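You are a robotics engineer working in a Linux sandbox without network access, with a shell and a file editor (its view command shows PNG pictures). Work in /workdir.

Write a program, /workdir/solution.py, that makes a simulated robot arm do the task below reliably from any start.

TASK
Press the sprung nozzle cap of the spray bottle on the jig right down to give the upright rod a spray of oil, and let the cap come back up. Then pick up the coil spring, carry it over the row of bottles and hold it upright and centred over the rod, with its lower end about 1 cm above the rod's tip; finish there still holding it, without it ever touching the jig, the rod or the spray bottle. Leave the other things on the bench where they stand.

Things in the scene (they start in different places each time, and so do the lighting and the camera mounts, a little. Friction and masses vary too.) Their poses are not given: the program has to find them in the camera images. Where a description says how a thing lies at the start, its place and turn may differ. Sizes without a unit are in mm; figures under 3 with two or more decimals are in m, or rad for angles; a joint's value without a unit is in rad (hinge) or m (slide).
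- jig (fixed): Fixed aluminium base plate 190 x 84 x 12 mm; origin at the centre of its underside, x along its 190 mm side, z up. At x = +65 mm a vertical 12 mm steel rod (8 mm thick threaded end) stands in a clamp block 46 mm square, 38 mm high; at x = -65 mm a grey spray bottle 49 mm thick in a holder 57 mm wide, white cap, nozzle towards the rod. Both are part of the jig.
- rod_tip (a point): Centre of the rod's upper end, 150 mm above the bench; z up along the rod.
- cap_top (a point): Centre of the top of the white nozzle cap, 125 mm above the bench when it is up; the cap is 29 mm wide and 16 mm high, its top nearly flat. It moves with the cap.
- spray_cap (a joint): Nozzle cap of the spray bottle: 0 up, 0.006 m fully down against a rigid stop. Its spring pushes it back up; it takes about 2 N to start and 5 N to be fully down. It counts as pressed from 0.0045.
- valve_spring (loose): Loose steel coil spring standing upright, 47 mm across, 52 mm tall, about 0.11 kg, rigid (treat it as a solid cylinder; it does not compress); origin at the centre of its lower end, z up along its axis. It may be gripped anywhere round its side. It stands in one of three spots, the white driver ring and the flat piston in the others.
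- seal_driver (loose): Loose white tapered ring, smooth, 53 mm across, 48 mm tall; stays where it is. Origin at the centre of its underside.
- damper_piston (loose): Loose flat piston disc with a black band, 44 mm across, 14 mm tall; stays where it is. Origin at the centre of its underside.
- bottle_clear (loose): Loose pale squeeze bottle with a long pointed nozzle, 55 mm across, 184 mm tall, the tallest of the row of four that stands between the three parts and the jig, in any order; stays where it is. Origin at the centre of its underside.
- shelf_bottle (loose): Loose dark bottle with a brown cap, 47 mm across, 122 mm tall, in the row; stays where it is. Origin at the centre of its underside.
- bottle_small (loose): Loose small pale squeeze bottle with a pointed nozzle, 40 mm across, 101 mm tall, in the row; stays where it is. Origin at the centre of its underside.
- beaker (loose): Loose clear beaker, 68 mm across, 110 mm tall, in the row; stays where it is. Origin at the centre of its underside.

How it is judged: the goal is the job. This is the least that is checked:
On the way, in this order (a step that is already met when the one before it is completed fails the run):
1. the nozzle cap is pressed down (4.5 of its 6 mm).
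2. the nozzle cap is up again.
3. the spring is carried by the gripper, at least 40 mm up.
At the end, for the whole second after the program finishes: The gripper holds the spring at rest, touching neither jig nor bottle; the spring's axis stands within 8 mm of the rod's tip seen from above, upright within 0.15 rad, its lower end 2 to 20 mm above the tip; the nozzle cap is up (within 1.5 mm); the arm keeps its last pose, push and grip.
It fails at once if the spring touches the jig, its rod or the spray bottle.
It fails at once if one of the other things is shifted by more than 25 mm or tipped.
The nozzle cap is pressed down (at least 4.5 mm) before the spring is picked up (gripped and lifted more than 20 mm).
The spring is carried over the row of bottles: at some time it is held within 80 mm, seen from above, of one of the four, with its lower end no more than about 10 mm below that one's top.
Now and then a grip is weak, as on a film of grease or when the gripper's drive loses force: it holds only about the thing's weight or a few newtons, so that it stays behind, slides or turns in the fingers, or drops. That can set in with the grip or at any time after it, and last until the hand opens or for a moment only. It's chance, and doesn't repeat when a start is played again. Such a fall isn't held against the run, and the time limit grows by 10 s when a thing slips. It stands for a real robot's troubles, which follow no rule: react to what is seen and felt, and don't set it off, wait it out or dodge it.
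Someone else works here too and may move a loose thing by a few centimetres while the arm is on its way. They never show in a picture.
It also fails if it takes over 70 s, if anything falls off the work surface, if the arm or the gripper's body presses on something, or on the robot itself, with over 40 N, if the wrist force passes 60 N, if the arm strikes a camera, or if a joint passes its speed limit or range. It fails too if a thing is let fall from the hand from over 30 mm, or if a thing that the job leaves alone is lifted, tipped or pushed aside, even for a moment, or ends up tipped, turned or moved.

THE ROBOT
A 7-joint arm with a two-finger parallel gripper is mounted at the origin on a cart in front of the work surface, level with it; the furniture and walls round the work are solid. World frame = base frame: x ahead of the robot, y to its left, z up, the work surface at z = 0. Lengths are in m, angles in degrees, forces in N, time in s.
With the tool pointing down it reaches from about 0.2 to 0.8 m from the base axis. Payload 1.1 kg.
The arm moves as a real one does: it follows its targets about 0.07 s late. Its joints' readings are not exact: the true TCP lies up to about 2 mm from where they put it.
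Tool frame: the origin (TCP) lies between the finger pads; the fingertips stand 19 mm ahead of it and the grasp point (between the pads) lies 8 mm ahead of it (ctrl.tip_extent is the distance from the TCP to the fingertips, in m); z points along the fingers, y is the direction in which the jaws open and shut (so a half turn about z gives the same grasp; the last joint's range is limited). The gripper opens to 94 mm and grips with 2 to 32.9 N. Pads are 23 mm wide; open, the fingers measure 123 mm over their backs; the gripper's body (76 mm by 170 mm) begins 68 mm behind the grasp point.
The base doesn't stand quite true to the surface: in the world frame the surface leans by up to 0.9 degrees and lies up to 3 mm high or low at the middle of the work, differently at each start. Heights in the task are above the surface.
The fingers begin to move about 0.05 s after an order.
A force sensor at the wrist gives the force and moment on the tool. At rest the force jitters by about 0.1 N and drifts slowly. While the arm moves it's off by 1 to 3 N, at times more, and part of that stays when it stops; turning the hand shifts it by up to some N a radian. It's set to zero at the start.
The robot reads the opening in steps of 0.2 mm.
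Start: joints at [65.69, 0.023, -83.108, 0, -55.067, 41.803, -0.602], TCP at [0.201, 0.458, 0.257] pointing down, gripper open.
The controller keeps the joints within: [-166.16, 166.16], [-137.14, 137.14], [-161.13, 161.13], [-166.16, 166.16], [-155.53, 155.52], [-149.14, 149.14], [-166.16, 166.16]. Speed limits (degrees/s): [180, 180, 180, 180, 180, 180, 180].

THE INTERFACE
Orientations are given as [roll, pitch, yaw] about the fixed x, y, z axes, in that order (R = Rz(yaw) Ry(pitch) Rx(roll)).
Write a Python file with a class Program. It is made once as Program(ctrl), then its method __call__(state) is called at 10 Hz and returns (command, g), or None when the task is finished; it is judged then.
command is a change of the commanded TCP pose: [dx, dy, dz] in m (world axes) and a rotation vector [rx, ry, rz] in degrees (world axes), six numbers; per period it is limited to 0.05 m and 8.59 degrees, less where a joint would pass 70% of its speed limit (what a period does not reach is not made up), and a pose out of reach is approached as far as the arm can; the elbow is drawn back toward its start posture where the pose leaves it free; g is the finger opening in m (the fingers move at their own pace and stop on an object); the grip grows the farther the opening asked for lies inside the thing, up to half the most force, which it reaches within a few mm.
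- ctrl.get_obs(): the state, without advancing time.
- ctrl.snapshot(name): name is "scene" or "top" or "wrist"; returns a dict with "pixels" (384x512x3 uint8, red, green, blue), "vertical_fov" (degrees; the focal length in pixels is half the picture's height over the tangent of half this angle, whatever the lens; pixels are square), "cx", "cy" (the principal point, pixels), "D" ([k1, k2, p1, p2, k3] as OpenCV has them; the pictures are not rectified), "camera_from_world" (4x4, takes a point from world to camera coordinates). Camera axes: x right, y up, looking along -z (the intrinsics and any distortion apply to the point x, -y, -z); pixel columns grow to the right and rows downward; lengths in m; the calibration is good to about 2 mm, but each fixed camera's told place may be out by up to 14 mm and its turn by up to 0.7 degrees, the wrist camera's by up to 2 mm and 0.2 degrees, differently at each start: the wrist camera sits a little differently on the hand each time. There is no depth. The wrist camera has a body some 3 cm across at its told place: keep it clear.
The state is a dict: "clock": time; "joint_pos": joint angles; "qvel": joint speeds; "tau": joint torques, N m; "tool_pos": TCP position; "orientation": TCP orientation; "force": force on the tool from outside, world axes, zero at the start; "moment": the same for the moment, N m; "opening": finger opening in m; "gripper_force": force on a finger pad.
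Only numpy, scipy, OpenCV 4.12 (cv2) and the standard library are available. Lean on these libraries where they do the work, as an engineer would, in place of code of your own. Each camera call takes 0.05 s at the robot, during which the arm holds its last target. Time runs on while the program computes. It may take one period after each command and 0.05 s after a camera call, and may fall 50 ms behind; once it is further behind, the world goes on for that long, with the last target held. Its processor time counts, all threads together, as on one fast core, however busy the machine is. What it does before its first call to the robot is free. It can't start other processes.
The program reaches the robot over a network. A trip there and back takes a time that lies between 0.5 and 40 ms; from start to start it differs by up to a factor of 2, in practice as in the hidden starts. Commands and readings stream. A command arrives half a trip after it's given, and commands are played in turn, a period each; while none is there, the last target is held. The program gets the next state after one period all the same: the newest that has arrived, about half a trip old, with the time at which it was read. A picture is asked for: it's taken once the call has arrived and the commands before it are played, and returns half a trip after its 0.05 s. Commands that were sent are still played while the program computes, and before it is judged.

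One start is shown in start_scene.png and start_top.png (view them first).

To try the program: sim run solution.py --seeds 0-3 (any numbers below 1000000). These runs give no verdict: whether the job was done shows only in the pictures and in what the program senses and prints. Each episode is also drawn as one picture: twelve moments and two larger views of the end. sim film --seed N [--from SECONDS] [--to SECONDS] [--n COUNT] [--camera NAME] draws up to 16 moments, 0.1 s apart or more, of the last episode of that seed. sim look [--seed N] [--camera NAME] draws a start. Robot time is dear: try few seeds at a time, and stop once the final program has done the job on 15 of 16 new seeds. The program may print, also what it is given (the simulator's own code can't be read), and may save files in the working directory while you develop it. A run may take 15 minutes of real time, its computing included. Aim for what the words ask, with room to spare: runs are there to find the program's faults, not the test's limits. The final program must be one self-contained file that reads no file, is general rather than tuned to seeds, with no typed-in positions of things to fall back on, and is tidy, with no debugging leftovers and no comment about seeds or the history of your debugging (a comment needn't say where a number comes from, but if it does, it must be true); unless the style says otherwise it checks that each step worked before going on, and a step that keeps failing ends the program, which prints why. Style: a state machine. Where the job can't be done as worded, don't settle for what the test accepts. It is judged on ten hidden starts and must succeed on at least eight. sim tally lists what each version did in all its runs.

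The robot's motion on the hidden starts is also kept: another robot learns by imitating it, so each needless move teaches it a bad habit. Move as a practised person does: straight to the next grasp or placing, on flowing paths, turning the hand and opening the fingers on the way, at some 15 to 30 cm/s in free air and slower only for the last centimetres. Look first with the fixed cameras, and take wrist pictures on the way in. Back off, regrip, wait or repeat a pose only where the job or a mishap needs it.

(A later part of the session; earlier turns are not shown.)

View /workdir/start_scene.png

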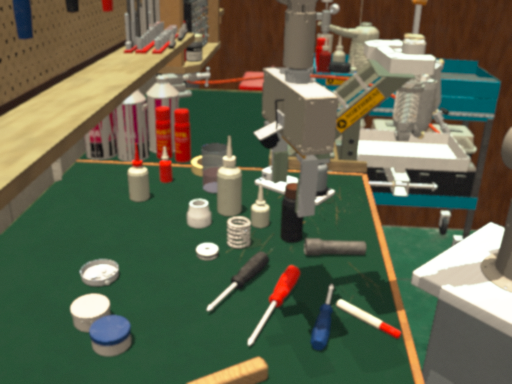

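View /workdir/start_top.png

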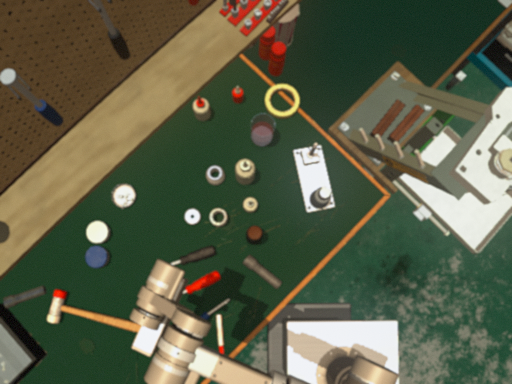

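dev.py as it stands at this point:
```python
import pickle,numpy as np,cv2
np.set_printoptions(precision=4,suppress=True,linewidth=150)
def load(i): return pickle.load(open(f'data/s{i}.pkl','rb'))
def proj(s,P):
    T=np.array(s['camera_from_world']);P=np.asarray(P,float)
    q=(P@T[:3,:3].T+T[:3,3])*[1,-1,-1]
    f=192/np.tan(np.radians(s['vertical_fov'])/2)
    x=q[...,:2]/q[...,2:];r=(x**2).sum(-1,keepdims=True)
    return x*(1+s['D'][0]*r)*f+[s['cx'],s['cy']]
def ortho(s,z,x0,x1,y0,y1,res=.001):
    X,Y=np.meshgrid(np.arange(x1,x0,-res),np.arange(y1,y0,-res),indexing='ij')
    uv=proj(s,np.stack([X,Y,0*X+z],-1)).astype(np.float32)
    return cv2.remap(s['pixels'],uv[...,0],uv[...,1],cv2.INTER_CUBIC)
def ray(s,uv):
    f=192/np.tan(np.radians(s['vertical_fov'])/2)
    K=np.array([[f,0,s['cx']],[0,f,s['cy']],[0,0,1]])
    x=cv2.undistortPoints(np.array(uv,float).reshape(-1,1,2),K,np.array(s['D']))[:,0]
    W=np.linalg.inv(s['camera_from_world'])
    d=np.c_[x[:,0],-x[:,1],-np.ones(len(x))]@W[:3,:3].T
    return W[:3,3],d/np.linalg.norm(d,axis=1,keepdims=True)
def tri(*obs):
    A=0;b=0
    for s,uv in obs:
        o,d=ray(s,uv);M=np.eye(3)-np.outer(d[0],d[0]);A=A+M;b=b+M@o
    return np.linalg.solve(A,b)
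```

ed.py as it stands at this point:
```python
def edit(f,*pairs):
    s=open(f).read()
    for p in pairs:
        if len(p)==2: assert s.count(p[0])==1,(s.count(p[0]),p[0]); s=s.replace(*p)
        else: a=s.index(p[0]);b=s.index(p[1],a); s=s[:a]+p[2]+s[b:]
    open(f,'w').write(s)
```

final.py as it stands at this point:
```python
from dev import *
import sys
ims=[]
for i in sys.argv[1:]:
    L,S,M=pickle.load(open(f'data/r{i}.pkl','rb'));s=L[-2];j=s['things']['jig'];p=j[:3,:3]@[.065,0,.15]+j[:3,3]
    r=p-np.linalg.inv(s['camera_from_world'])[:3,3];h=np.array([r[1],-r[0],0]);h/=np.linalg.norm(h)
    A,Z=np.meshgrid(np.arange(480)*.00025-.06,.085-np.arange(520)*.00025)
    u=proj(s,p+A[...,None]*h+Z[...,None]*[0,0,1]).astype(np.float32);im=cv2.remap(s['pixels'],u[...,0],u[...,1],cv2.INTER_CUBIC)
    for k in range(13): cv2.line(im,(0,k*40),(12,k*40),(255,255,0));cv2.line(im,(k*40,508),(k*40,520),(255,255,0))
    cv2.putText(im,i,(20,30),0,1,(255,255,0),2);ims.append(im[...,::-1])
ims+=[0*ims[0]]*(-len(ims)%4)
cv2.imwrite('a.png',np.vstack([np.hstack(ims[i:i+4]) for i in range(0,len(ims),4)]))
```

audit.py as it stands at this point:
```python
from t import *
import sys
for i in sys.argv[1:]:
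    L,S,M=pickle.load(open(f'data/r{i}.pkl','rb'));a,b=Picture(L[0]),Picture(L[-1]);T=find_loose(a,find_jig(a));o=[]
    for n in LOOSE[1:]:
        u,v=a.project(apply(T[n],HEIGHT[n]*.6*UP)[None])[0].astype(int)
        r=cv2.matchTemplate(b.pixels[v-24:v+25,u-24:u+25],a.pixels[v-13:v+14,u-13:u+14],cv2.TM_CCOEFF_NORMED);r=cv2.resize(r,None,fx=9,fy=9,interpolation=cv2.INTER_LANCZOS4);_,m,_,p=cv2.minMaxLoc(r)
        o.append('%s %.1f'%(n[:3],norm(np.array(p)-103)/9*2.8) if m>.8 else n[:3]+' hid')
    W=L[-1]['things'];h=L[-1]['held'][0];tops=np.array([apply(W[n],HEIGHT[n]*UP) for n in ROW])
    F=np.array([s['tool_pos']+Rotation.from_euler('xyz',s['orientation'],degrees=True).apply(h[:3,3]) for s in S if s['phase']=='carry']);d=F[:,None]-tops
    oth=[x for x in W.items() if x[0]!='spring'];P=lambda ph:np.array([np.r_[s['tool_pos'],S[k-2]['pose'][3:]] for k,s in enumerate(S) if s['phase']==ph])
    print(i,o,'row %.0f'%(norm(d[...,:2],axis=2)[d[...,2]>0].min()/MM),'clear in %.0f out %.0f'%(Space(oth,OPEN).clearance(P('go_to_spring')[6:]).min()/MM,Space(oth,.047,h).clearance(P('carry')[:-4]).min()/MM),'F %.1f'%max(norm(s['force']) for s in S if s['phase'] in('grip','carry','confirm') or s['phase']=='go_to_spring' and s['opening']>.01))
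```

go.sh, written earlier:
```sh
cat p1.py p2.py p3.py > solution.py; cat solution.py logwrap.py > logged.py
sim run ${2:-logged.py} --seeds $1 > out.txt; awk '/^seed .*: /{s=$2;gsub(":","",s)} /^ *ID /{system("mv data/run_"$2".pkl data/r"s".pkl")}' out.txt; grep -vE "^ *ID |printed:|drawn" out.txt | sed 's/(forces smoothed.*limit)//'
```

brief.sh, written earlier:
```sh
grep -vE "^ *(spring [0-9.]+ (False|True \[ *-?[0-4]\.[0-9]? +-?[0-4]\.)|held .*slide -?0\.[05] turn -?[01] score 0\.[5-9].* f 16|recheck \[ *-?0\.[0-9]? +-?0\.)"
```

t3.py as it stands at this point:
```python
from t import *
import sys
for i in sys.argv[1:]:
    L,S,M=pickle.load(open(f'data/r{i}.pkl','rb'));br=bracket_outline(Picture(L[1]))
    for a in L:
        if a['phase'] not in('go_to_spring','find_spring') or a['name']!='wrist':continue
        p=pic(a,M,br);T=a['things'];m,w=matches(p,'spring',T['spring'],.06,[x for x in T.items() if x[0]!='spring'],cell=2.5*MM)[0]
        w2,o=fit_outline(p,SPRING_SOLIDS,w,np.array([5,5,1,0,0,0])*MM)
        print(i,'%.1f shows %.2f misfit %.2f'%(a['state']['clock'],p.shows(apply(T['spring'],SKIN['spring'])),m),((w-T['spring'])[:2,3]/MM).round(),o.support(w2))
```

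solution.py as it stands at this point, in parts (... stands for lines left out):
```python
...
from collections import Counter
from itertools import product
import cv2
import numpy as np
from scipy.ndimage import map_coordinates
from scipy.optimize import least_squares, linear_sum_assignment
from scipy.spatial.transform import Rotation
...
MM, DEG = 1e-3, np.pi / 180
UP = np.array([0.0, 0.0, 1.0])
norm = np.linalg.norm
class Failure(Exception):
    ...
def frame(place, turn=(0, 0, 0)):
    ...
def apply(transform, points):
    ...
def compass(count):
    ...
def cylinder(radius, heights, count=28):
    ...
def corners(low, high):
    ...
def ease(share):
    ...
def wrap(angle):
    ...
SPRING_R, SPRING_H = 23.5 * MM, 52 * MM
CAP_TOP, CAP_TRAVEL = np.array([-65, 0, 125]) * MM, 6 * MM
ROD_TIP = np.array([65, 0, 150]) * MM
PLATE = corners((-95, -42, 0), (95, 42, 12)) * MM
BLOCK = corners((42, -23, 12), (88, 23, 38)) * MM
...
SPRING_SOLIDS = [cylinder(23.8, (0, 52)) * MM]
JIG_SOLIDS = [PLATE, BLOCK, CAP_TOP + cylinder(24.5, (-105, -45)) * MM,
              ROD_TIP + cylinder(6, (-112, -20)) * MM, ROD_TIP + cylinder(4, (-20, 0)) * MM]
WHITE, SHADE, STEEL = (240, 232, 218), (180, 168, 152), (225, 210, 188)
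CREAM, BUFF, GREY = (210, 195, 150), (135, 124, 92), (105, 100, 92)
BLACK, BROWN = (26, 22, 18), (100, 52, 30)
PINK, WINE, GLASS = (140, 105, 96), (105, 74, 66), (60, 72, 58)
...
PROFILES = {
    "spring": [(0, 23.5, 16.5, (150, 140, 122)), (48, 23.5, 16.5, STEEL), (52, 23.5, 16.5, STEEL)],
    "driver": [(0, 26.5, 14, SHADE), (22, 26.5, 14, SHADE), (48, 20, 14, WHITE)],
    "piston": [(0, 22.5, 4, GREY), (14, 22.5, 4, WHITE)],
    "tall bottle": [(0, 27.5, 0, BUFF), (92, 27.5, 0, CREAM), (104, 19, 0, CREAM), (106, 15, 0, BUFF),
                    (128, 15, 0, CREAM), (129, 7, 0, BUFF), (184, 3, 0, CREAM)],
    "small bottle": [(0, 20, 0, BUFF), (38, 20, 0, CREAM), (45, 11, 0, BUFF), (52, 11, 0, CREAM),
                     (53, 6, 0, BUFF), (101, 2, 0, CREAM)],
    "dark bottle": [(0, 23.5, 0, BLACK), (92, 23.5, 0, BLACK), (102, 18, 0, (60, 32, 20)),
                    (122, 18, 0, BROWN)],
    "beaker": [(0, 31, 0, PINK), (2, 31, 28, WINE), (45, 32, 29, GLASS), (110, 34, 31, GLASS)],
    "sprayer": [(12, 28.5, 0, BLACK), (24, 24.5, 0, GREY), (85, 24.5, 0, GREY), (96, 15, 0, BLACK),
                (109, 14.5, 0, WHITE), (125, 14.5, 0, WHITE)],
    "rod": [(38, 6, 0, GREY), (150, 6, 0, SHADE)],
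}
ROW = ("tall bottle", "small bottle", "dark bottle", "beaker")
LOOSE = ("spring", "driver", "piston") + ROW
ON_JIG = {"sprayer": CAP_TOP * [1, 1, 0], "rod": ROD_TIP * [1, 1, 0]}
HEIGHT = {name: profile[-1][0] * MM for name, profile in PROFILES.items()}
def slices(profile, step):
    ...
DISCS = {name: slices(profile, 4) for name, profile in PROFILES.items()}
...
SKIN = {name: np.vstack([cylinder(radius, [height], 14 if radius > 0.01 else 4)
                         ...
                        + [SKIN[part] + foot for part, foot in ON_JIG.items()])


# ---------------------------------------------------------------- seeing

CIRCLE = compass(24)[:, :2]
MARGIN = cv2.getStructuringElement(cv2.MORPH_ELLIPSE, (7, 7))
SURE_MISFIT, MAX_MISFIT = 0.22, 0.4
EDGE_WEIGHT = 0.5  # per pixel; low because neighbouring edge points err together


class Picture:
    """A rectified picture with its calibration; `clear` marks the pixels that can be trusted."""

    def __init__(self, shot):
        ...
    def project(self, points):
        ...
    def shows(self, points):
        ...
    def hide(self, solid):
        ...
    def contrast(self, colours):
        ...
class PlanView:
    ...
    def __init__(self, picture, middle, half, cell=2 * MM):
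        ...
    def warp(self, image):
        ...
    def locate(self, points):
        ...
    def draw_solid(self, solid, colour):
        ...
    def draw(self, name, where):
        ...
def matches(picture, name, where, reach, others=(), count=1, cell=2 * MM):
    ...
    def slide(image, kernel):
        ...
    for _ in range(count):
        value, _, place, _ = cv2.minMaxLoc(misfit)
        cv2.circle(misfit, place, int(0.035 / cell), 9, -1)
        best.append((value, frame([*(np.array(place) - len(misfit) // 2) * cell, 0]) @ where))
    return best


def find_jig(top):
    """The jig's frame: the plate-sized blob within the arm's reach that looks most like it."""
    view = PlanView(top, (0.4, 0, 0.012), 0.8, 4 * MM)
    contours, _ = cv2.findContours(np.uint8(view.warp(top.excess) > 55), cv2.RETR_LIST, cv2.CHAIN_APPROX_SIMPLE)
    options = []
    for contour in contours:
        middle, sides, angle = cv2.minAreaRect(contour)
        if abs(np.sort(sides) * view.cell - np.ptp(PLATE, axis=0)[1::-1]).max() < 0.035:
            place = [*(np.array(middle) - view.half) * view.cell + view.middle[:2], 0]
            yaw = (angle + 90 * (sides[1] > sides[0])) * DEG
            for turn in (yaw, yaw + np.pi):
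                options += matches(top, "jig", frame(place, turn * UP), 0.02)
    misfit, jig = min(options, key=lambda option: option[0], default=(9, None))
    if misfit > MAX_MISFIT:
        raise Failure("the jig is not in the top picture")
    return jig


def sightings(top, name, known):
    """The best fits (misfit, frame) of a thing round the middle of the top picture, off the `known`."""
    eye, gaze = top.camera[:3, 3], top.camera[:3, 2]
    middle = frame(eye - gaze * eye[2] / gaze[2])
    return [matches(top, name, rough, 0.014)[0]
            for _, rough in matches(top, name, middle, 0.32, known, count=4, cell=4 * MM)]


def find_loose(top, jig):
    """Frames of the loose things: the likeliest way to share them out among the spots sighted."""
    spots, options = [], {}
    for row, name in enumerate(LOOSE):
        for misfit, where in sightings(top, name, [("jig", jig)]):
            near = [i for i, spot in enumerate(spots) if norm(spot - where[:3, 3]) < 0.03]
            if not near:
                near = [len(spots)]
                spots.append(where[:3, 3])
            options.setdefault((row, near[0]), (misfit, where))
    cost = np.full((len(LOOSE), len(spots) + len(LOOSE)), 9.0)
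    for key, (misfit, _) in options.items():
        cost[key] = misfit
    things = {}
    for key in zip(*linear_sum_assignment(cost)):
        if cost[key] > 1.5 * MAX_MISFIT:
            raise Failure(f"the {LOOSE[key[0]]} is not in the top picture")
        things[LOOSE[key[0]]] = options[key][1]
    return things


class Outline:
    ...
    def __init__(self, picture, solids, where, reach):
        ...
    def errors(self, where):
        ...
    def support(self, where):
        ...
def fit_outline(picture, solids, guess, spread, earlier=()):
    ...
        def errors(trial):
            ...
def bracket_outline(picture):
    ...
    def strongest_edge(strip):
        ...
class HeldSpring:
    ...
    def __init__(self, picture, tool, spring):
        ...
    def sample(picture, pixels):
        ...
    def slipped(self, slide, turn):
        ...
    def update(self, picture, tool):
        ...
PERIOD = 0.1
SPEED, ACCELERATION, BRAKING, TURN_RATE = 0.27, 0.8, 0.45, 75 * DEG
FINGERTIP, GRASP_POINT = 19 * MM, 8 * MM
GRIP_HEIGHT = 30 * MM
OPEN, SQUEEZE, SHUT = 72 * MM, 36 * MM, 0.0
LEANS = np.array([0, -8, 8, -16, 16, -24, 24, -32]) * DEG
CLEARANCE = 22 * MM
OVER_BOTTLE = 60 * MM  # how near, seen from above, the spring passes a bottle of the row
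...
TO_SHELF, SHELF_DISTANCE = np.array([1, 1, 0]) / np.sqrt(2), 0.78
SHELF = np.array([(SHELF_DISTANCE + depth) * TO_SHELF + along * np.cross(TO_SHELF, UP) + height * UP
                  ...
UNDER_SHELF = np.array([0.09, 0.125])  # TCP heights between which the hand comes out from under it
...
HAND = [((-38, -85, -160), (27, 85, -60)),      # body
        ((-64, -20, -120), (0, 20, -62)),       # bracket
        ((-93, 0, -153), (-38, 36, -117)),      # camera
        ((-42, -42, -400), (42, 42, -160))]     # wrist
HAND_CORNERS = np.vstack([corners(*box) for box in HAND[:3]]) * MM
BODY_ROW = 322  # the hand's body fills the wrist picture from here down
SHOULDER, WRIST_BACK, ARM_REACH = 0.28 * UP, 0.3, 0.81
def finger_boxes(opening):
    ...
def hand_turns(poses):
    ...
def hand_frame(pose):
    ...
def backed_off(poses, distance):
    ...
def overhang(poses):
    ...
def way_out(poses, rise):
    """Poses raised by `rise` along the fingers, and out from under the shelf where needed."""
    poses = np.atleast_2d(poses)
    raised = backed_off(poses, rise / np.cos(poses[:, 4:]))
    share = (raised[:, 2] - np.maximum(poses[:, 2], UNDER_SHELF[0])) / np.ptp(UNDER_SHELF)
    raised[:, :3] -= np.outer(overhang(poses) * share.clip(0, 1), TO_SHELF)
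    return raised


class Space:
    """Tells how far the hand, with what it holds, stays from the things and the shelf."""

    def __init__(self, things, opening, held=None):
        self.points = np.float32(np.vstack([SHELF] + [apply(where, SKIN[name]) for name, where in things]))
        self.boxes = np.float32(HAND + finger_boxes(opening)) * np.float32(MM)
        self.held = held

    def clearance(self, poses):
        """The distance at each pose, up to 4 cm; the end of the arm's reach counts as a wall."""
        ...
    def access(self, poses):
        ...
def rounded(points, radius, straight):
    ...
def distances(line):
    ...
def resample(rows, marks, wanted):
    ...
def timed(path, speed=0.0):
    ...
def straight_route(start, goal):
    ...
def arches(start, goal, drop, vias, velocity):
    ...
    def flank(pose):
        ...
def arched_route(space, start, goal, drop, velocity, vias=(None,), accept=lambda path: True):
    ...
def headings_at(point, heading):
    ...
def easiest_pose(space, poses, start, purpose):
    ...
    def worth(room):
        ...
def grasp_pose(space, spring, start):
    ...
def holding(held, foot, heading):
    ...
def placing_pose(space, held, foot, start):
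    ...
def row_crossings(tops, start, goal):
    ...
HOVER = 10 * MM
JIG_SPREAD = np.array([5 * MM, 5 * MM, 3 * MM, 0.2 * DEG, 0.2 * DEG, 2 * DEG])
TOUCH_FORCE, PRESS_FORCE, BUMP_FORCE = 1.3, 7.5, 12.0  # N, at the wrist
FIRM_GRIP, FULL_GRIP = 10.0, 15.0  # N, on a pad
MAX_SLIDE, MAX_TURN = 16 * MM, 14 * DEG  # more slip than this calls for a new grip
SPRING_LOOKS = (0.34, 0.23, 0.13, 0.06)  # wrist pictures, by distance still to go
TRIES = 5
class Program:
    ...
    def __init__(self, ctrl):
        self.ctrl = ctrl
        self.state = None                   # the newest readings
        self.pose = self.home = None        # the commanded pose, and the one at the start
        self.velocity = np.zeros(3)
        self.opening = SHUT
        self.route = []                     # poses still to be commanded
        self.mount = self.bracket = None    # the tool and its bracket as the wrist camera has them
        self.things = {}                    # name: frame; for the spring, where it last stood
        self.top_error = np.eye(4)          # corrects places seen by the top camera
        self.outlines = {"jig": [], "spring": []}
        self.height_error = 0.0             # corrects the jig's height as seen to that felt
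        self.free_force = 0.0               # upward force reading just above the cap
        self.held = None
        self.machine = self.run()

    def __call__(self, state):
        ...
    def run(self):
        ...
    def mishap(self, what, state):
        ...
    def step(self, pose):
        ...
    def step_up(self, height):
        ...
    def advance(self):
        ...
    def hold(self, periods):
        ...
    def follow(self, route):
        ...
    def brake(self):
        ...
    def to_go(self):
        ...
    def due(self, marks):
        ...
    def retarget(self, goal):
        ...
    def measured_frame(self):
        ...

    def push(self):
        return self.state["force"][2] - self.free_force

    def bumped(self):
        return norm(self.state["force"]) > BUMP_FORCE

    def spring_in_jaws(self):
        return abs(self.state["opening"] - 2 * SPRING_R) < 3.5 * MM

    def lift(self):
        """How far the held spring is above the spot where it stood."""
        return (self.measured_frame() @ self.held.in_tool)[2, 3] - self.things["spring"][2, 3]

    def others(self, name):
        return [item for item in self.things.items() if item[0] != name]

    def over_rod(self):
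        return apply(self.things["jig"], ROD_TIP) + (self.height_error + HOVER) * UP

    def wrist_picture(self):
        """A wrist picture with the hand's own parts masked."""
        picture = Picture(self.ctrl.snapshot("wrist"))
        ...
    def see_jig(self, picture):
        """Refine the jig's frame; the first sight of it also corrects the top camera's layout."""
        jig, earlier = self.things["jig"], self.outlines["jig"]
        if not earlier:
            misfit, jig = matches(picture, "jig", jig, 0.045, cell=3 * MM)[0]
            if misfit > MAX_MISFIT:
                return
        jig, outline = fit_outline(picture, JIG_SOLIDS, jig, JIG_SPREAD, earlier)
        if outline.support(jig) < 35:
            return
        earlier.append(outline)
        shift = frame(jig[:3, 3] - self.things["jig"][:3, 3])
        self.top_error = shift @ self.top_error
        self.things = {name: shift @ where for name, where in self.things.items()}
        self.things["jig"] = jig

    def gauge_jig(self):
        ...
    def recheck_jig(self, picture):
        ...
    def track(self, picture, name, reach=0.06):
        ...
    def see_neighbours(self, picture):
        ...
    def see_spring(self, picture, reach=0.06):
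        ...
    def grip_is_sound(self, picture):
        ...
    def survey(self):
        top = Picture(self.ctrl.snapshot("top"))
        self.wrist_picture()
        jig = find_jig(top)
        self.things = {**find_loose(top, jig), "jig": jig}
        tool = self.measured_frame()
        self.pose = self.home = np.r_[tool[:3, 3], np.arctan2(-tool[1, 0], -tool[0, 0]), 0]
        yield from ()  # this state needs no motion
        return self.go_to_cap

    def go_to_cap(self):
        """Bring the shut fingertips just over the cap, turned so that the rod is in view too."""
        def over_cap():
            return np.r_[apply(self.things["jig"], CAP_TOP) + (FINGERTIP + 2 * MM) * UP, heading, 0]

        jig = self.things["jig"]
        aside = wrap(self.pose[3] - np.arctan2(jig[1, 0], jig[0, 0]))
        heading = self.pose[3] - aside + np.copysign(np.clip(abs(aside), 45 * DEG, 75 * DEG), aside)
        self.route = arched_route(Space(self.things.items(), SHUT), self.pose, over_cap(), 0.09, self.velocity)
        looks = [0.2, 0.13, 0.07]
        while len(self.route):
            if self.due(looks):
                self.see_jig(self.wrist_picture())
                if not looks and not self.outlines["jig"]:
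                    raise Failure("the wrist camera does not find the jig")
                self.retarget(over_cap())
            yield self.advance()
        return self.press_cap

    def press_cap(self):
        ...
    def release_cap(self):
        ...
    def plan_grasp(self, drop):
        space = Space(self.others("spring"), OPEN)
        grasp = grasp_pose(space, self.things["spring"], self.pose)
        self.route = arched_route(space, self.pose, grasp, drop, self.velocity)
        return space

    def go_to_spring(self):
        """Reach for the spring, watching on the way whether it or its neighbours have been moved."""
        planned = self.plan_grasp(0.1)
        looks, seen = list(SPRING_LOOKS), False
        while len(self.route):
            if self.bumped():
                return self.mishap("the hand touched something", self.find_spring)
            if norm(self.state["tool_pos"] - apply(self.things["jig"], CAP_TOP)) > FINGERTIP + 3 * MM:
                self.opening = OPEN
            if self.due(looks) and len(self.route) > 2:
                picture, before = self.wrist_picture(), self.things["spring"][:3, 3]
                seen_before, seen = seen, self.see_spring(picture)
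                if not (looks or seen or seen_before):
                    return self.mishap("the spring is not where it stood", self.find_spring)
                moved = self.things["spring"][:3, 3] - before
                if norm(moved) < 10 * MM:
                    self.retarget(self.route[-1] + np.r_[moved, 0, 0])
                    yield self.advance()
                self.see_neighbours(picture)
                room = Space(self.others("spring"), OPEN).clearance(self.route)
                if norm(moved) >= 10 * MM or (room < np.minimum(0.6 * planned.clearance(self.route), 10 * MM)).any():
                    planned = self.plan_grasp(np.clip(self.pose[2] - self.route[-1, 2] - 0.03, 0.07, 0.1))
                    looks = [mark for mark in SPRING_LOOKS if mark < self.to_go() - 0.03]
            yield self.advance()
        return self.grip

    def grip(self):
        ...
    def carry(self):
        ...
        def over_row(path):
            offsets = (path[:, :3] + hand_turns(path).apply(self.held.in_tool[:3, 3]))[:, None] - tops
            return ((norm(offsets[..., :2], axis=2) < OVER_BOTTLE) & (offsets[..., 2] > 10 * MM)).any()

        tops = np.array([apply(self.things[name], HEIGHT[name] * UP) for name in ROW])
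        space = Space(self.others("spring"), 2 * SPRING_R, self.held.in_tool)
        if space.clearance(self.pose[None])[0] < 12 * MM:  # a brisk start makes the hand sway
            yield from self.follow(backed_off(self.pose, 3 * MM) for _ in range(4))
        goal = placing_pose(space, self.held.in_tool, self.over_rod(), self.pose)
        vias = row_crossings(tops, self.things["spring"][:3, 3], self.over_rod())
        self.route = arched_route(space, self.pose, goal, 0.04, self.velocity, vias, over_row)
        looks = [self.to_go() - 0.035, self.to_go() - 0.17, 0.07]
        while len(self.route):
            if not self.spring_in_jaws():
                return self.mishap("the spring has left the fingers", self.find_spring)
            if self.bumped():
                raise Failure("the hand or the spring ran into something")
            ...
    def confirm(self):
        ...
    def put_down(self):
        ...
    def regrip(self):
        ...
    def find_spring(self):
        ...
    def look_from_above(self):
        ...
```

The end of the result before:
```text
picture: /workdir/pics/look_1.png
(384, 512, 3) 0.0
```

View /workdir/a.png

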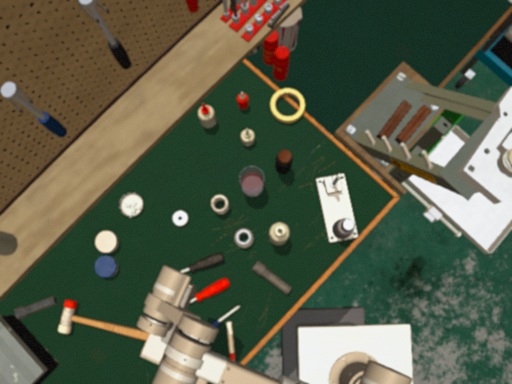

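```bash
cd /workdir; python3 -c "
from dev import load
from solution import *
t=Picture(load(107)['top']);j=find_jig(t);print('old',j[:2,3],matches(t,'jig',j,.01)[0][0])"
mkdir -p looks; for s in $(seq 200 279); do f=$(sim look --seed $s --camera top | awk '{print $2}'); mv $f looks/$s.png; done
python3 - <<'E'
from ed import edit
edit('p1.py',("def find_jig(top):","def find_loose",'''def bench_middle(top):
    """The point of the bench at which the top camera looks."""
    eye, gaze = top.camera[:3, 3], top.camera[:3, 2]
    return eye - gaze * eye[2] / gaze[2]


def find_jig(top):
    """The jig's frame: a coarse search over all turns, then a fine one that also tries it reversed."""
    def best(places, turns, reach, cell):
        fits = [matches(top, "jig", place @ frame((0, 0, 0), turn * DEG * UP), reach, cell=cell)[0]
                for place, turn in product(places, turns)]
        return sorted(fits, key=lambda fit: fit[0])

    rough = best([frame(bench_middle(top))], range(0, 360, 15), 0.36, 8 * MM)
    _, jig = best([place for _, place in rough[:2]], (0, 180), 0.02, 3 * MM)[0]
    misfit, jig = best([jig], range(-9, 10, 3), 0.01, 2 * MM)[0]
    if misfit > JIG_MISFIT:
        raise Failure("the jig is not in the top picture")
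    return jig


def sightings(top, name, known):
    """The best fits (misfit, frame) of a thing in the top picture, away from the `known` things."""
    rough = matches(top, name, frame(bench_middle(top)), 0.32, known, count=4, cell=4 * MM)
    return [matches(top, name, place, 0.014)[0] for _, place in rough]


def find_clutter(top, things):
    """Points on whatever else lies on the bench (tools and the like), taken to be low."""
    view = PlanView(top, bench_middle(top) + CLUTTER_HEIGHT / 2 * UP, 0.3)
    for name, where in things.items():
        view.draw_solid(apply(where, SKIN[name]), WHITE)
    known = cv2.dilate(view.canvas[..., 0], MARGIN, iterations=2) > 0
    red, green, _ = cv2.split(cv2.GaussianBlur(view.warp(top.pixels), (0, 0), 1.0))
    mask = cv2.morphologyEx(np.uint8((green < red + 4) & ~known), cv2.MORPH_OPEN, MARGIN)
    contours, _ = cv2.findContours(mask, cv2.RETR_LIST, cv2.CHAIN_APPROX_NONE)
    cells = np.vstack([np.empty((0, 2))] + [contour[::5, 0] for contour in contours])
    return np.c_[(cells - view.half) * view.cell + view.middle[:2], np.full(len(cells), CLUTTER_HEIGHT)]


'''),
("SURE_MISFIT, MAX_MISFIT = 0.22, 0.4\n","JIG_MISFIT, SURE_MISFIT, MAX_MISFIT = 0.12, 0.22, 0.4\nCLUTTER_HEIGHT = 32 * MM\n"))
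edit('p2.py',("def __init__(self, things, opening, held=None):\n        self.points = np.float32(np.vstack([SHELF] + [apply(where, SKIN[name]) for name, where in things]))",
"def __init__(self, things, clutter, opening, held=None):\n        self.points = np.float32(np.vstack([SHELF, clutter] + [apply(where, SKIN[name]) for name, where in things]))"),
("from the things and the shelf","from the things, the clutter and the shelf"))
s=open('p3.py').read().replace('Space(self.others("spring"), ','self.space(').replace('Space(self.things.items(), ','self.space(');open('p3.py','w').write(s)
edit('p3.py',("    def over_rod(self):",'''    def space(self, opening, held=None):
        clutter = apply(self.top_error, self.clutter)
        near = norm(clutter - self.things["spring"][:3, 3], axis=1) < 0.13
        return Space(self.others("spring"), clutter[near], opening, held)

    def over_rod(self):'''),
("        self.top_error = np.eye(4) ","        self.clutter = None                 # points on other obstacles, as the top camera has them\n        self.top_error = np.eye(4) "),
("        tool = self.measured_frame()\n        self.pose = self.home","        self.clutter = find_clutter(top, self.things)\n        tool = self.measured_frame()\n        self.pose = self.home"),
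("cell=3 * MM)[0]\n            if misfit > MAX_MISFIT:","cell=3 * MM)[0]\n            if misfit > SURE_MISFIT:"),
("        while len(self.route):\n            if self.due(looks):\n                self.see_jig","        while len(self.route):\n            if self.bumped() and self.velocity[2] < 0:\n                raise Failure(\"the hand ran into something\")\n            if self.due(looks):\n                self.see_jig"),
("            if self.bumped():\n                return self.mishap(\"the hand touched","            if self.bumped():\n                self.note_bump()\n                return self.mishap(\"the hand touched"),
("    def spring_in_jaws",'''    def note_bump(self):
        """Stop short, and keep the fingertips away from where they are now in future."""
        tips = np.array([[0, side * OPEN / 2, FINGERTIP] for side in (-1.2, 1.2)])
        self.clutter = np.vstack([self.clutter, apply(np.linalg.inv(self.top_error) @ self.measured_frame(), tips)])
        self.velocity = np.zeros(3)

    def spring_in_jaws'''))
E
cat p1.py p2.py p3.py > solution.py
cat > wide.py <<'E'
from dev import load,pickle
from solution import *
import time
rng=np.random.default_rng(0);ref=load(0)['top'];RAD={n:PROFILES[n][0][1]*MM for n in LOOSE}
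K=np.array([[493.3,0,ref['cx']],[0,493.3,ref['cy']],[0,0,1]]);orb=cv2.SIFT_create();k0,d0=orb.detectAndCompute(ref['pixels'],None)
def shot(s):
    im=cv2.imread(f'looks/{s}.png')[...,::-1].copy();k,d=orb.detectAndCompute(im,None);m=cv2.BFMatcher(crossCheck=True).match(d,d0)
    H,_=cv2.estimateAffinePartial2D(np.float32([k[x.queryIdx].pt for x in m]),np.float32([k0[x.trainIdx].pt for x in m]))
    return {**ref,'pixels':cv2.warpAffine(im,H,(512,384),flags=cv2.INTER_CUBIC)}
shots=[(107,load(107)['top'])]+[(i,pickle.load(open(f'data/r{i}.pkl','rb'))[0][0]) for i in (102,103,14)]+[(s,shot(s)) for s in range(200,280)]
ims=[];res=[];stat=[]
for i,sh in shots:
  t=time.time();top=Picture(sh)
  try: j=find_jig(top);T=find_loose(top,j)
  except Failure as f: print(i,f);continue
  T['jig']=j;C=find_clutter(top,T);t=time.time()-t
  mf=[matches(top,n,w,.004)[0][0] for n,w in T.items()];mg=matches(top,'spring',T['driver'],.014)[0][0]+matches(top,'driver',T['spring'],.014)[0][0]-mf[0]-mf[1];stat.append(mf+[-mg,t])
  if max(mf)>.18: print(i,np.round(mf,2))
  if len(ims)<4 or max(mf)>.18:
    im=cv2.resize(np.uint8(top.pixels)[70:310,110:410],None,fx=2,fy=2);px=lambda P:((top.project(P)+.5-[110,70])*2).astype(int)
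    for e in px(C): cv2.circle(im,tuple(e),1,(255,0,255),-1)
    for n,w in T.items(): cv2.putText(im,n[:3],tuple(px(w[None,:3,3])[0]),0,.6,(0,255,255),2)
    ims.append(cv2.putText(im,str(i),(5,25),0,1,(255,255,0),2)[...,::-1])
  sp0=T.pop('spring')
  for k in range(5):
    a=rng.uniform(0,7);sp=frame(np.array([np.cos(a),np.sin(a),0])*rng.uniform(.015,.035)*(k>0))@sp0;c=C[norm(C-sp[:3,3],axis=1)<.13]
    if k and(min(norm((sp-T[n])[:2,3])-RAD[n] for n in LOOSE[1:])<.031 or (abs(apply(np.linalg.inv(j),sp[:3,3]))[:2]<[.125,.072]).all() or norm((C-sp[:3,3])[:,:2],axis=1).min()<.03): continue
    p=np.r_[apply(j,CAP_TOP)+.021*UP,66*DEG,0];S=Space(T.items(),c,OPEN);st='cap'
    try:
        if k==0: arched_route(Space(T.items(),c,0),np.r_[.201,.458,.257,66*DEG,0],p,.09,np.zeros(3))
        st='grasp';g=grasp_pose(S,sp,p);st='in';r=arched_route(S,p,g,.1,.025*UP);room=S.access(g[None])[0]
        held=np.linalg.inv(hand_frame(g))@sp;S=Space(T.items(),c,.047,held);rod=apply(j,ROD_TIP)+HOVER*UP;st='place';e=placing_pose(S,held,rod,g)
        tops=np.array([apply(T[n],HEIGHT[n]*UP) for n in ROW])
        def over_row(path):
            o=(path[:,:3]+hand_turns(path).apply(held[:3,3]))[:,None]-tops
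            return ((norm(o[...,:2],axis=2)<OVER_BOTTLE)&(o[...,2]>10*MM)).any()
        st='carry';r2=arched_route(S,g,e,.04,np.zeros(3),row_crossings(tops,sp[:3,3],rod),over_row)
        if room<.006: print(i,k,(g[3:]/DEG).round(),'room %.0f'%(room/MM))
        res.append(1)
    except Failure as f: print(i,k,'FAIL',st,f);res.append(0)
print(len(res),sum(res),len(stat),np.max(stat,0).round(2))
ims=ims[:9];ims+=[0*ims[0]]*(-len(ims)%3);cv2.imwrite('a.png',np.vstack([np.hstack(ims[i:i+3]) for i in range(0,len(ims),3)]))
E
OMP_NUM_THREADS=1 python3 wide.py
```

View /workdir/a.png

```text
old [ 0.6597 -0.3355] 0.24033868312835693
103 1 [6. 0.] room 2
103 4 [6. 0.] room 3
205 [0.09 0.09 0.05 0.03 0.06 0.04 0.2  0.03]
211 [0.12 0.13 0.08 0.05 0.05 0.03 0.2  0.03]
220 1 [76.  0.] room 2
220 2 FAIL grasp there is no room to grip the spring
233 [0.1  0.09 0.05 0.04 0.07 0.06 0.2  0.02]
258 [0.09 0.13 0.07 0.08 0.08 0.25 0.22 0.04]
260 1 [106.   8.] room 6
406 405 84 [ 0.13  0.13  0.08  0.14  0.08  0.25  0.22  0.05 -0.06  0.69]
```

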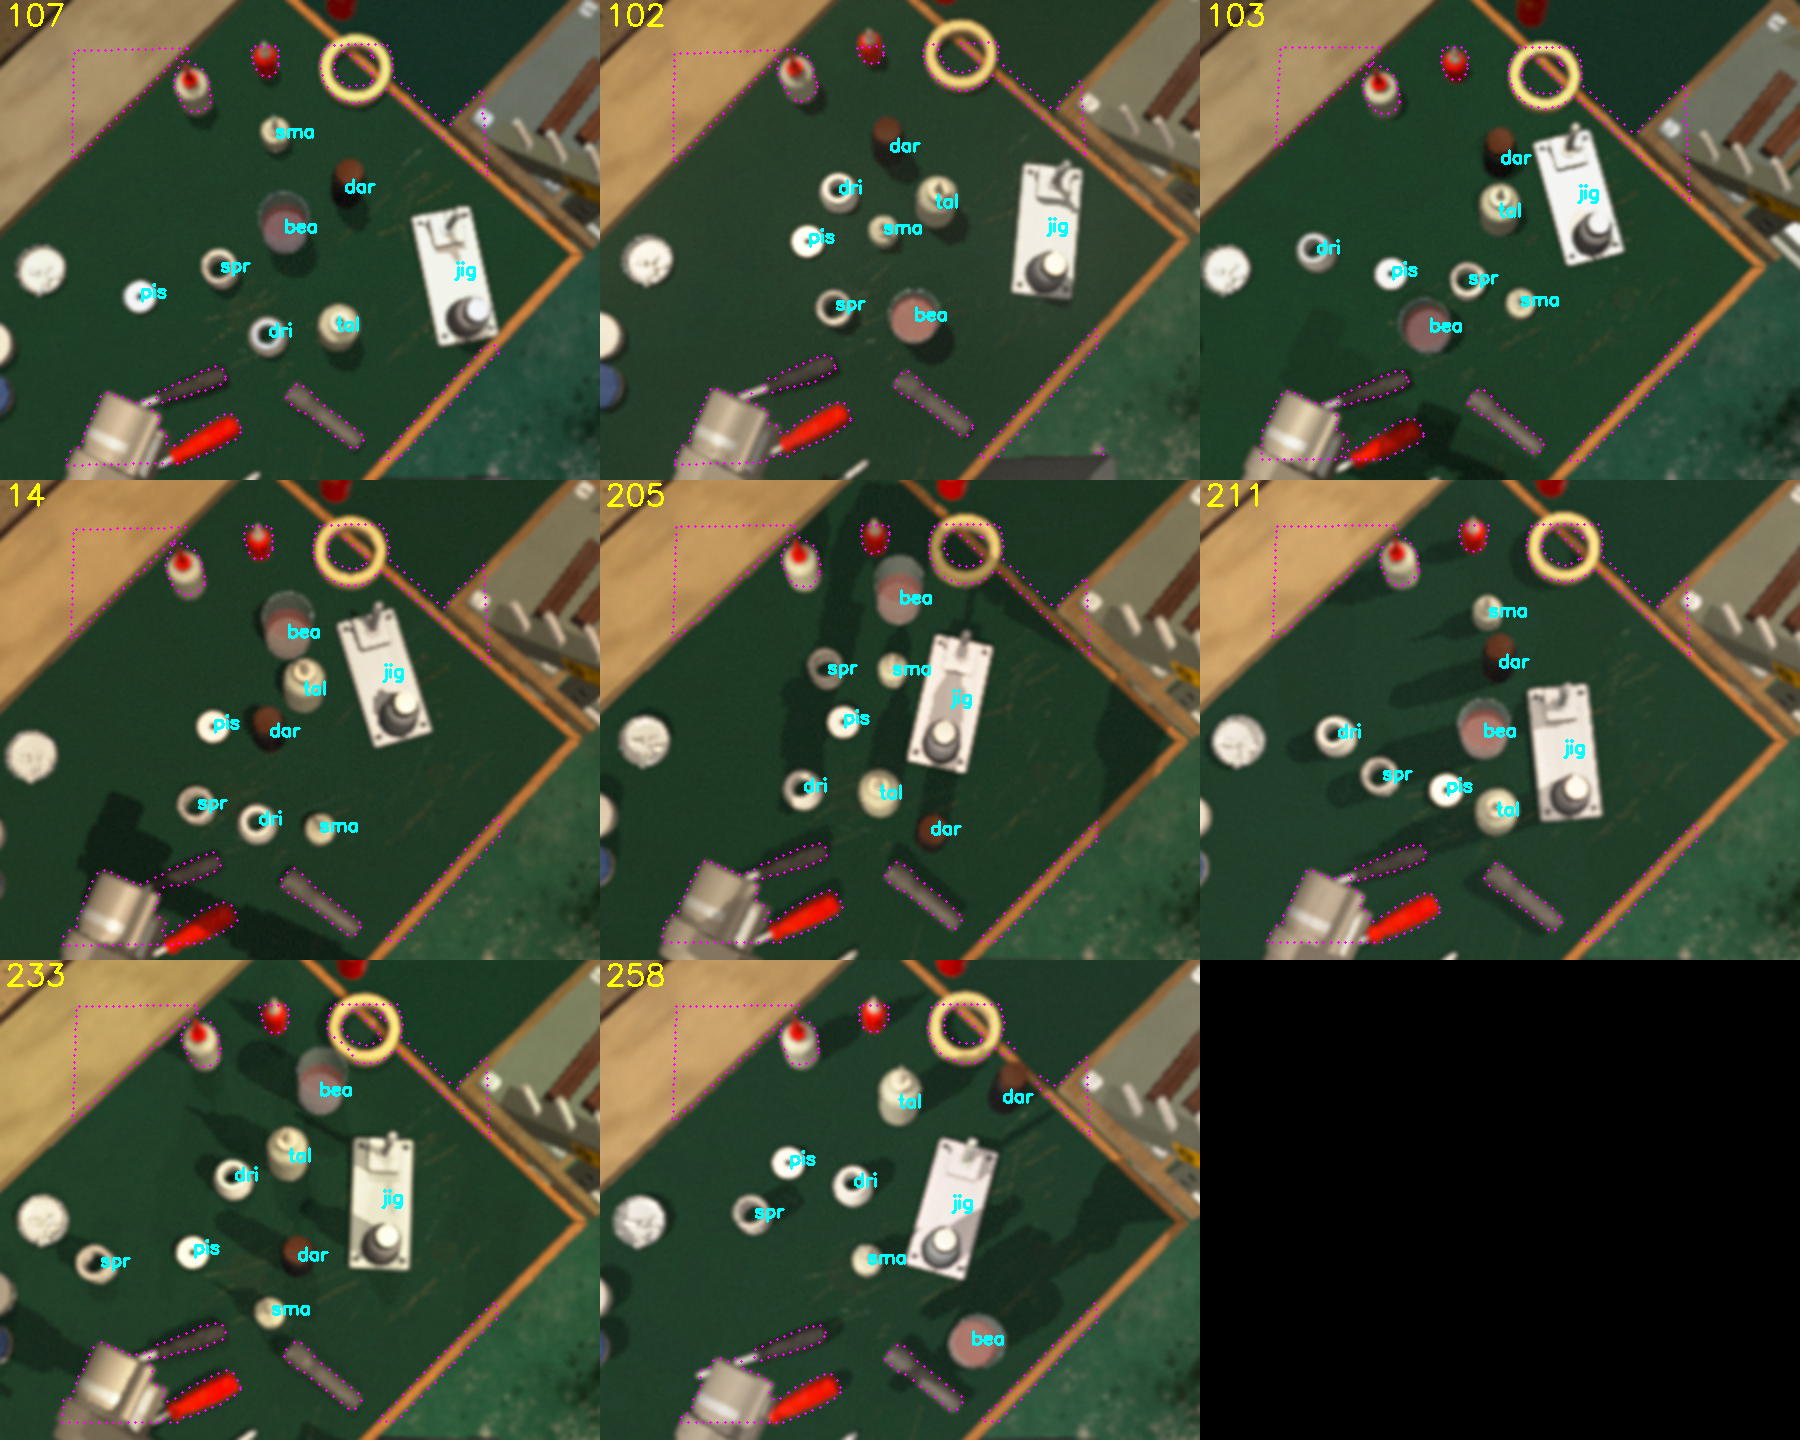

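```bash
cd /workdir; sed -i 's|CLUTTER_HEIGHT / 2 \* UP, 0.3)|CLUTTER_HEIGHT / 2 * UP, 0.38)|' p1.py
sed -i 's/Space(oth,/Space(oth,np.empty((0,3)),/g' audit.py
bash go.sh 102,107 | bash brief.sh | grep -v "stop err"; python3 final.py $(seq 100 107); python3 audit.py $(seq 100 107)
```

View /workdir/a.png

```text
seed 102: ran (12.95 s, 0.34 s of it while the program computed)
  peaks : {'wrist_N': 10.59, 'joint_speed': 0.38}; upsets: ['valve_spring was moved 26 mm at 5.8 s']
      plan [46.  0.] room 25
      spring 6.0 True [-27.1   8.2   0. ]
      plan [134.   0.] room 16
      held 10.5: slide 0.5 turn -2 score 0.99 f 16.4
      recheck [-1.1  0.6]
    Done: the rod is sprayed and the spring is held over its tip.
seed 107: ran (12.64 s, 0.42 s of it while the program computed)
  peaks : {'wrist_N': 11.3, 'joint_speed': 0.22}
      plan [86.  0.] room 30
    Done: the rod is sprayed and the spring is held over its tip.
2 run
100 ['dri 0.0', 'pis 0.0', 'tal 0.0', 'sma 0.0', 'dar 0.0', 'bea 0.0'] row 20 clear in 26 out 26 F 3.5
101 ['dri 0.0', 'pis 0.4', 'tal 1.4', 'sma hid', 'dar 1.7', 'bea 0.0'] row 34 clear in 36 out 40 F 4.5
102 ['dri 0.0', 'pis 0.0', 'tal 0.0', 'sma 0.0', 'dar 0.0', 'bea 0.0'] row 46 clear in 32 out 32 F 2.6
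103 ['dri 0.0', 'pis 0.0', 'tal 0.3', 'sma 0.3', 'dar 4.0', 'bea 0.0'] row 22 clear in 11 out 10 F 4.5
104 ['dri 0.0', 'pis 0.0', 'tal 0.0', 'sma 0.0', 'dar 0.0', 'bea 0.0'] row 8 clear in 27 out 29 F 3.0
105 ['dri 0.0', 'pis 0.0', 'tal hid', 'sma hid', 'dar 0.0', 'bea 0.0'] row 63 clear in 22 out 7 F 3.4
106 ['dri 0.9', 'pis 0.0', 'tal 0.0', 'sma 0.0', 'dar 0.0', 'bea 0.0'] row 47 clear in 20 out 19 F 3.2
107 ['dri 0.0', 'pis 0.0', 'tal 0.0', 'sma 0.0', 'dar 0.0', 'bea 0.0'] row 42 clear in 30 out 27 F 3.8
```

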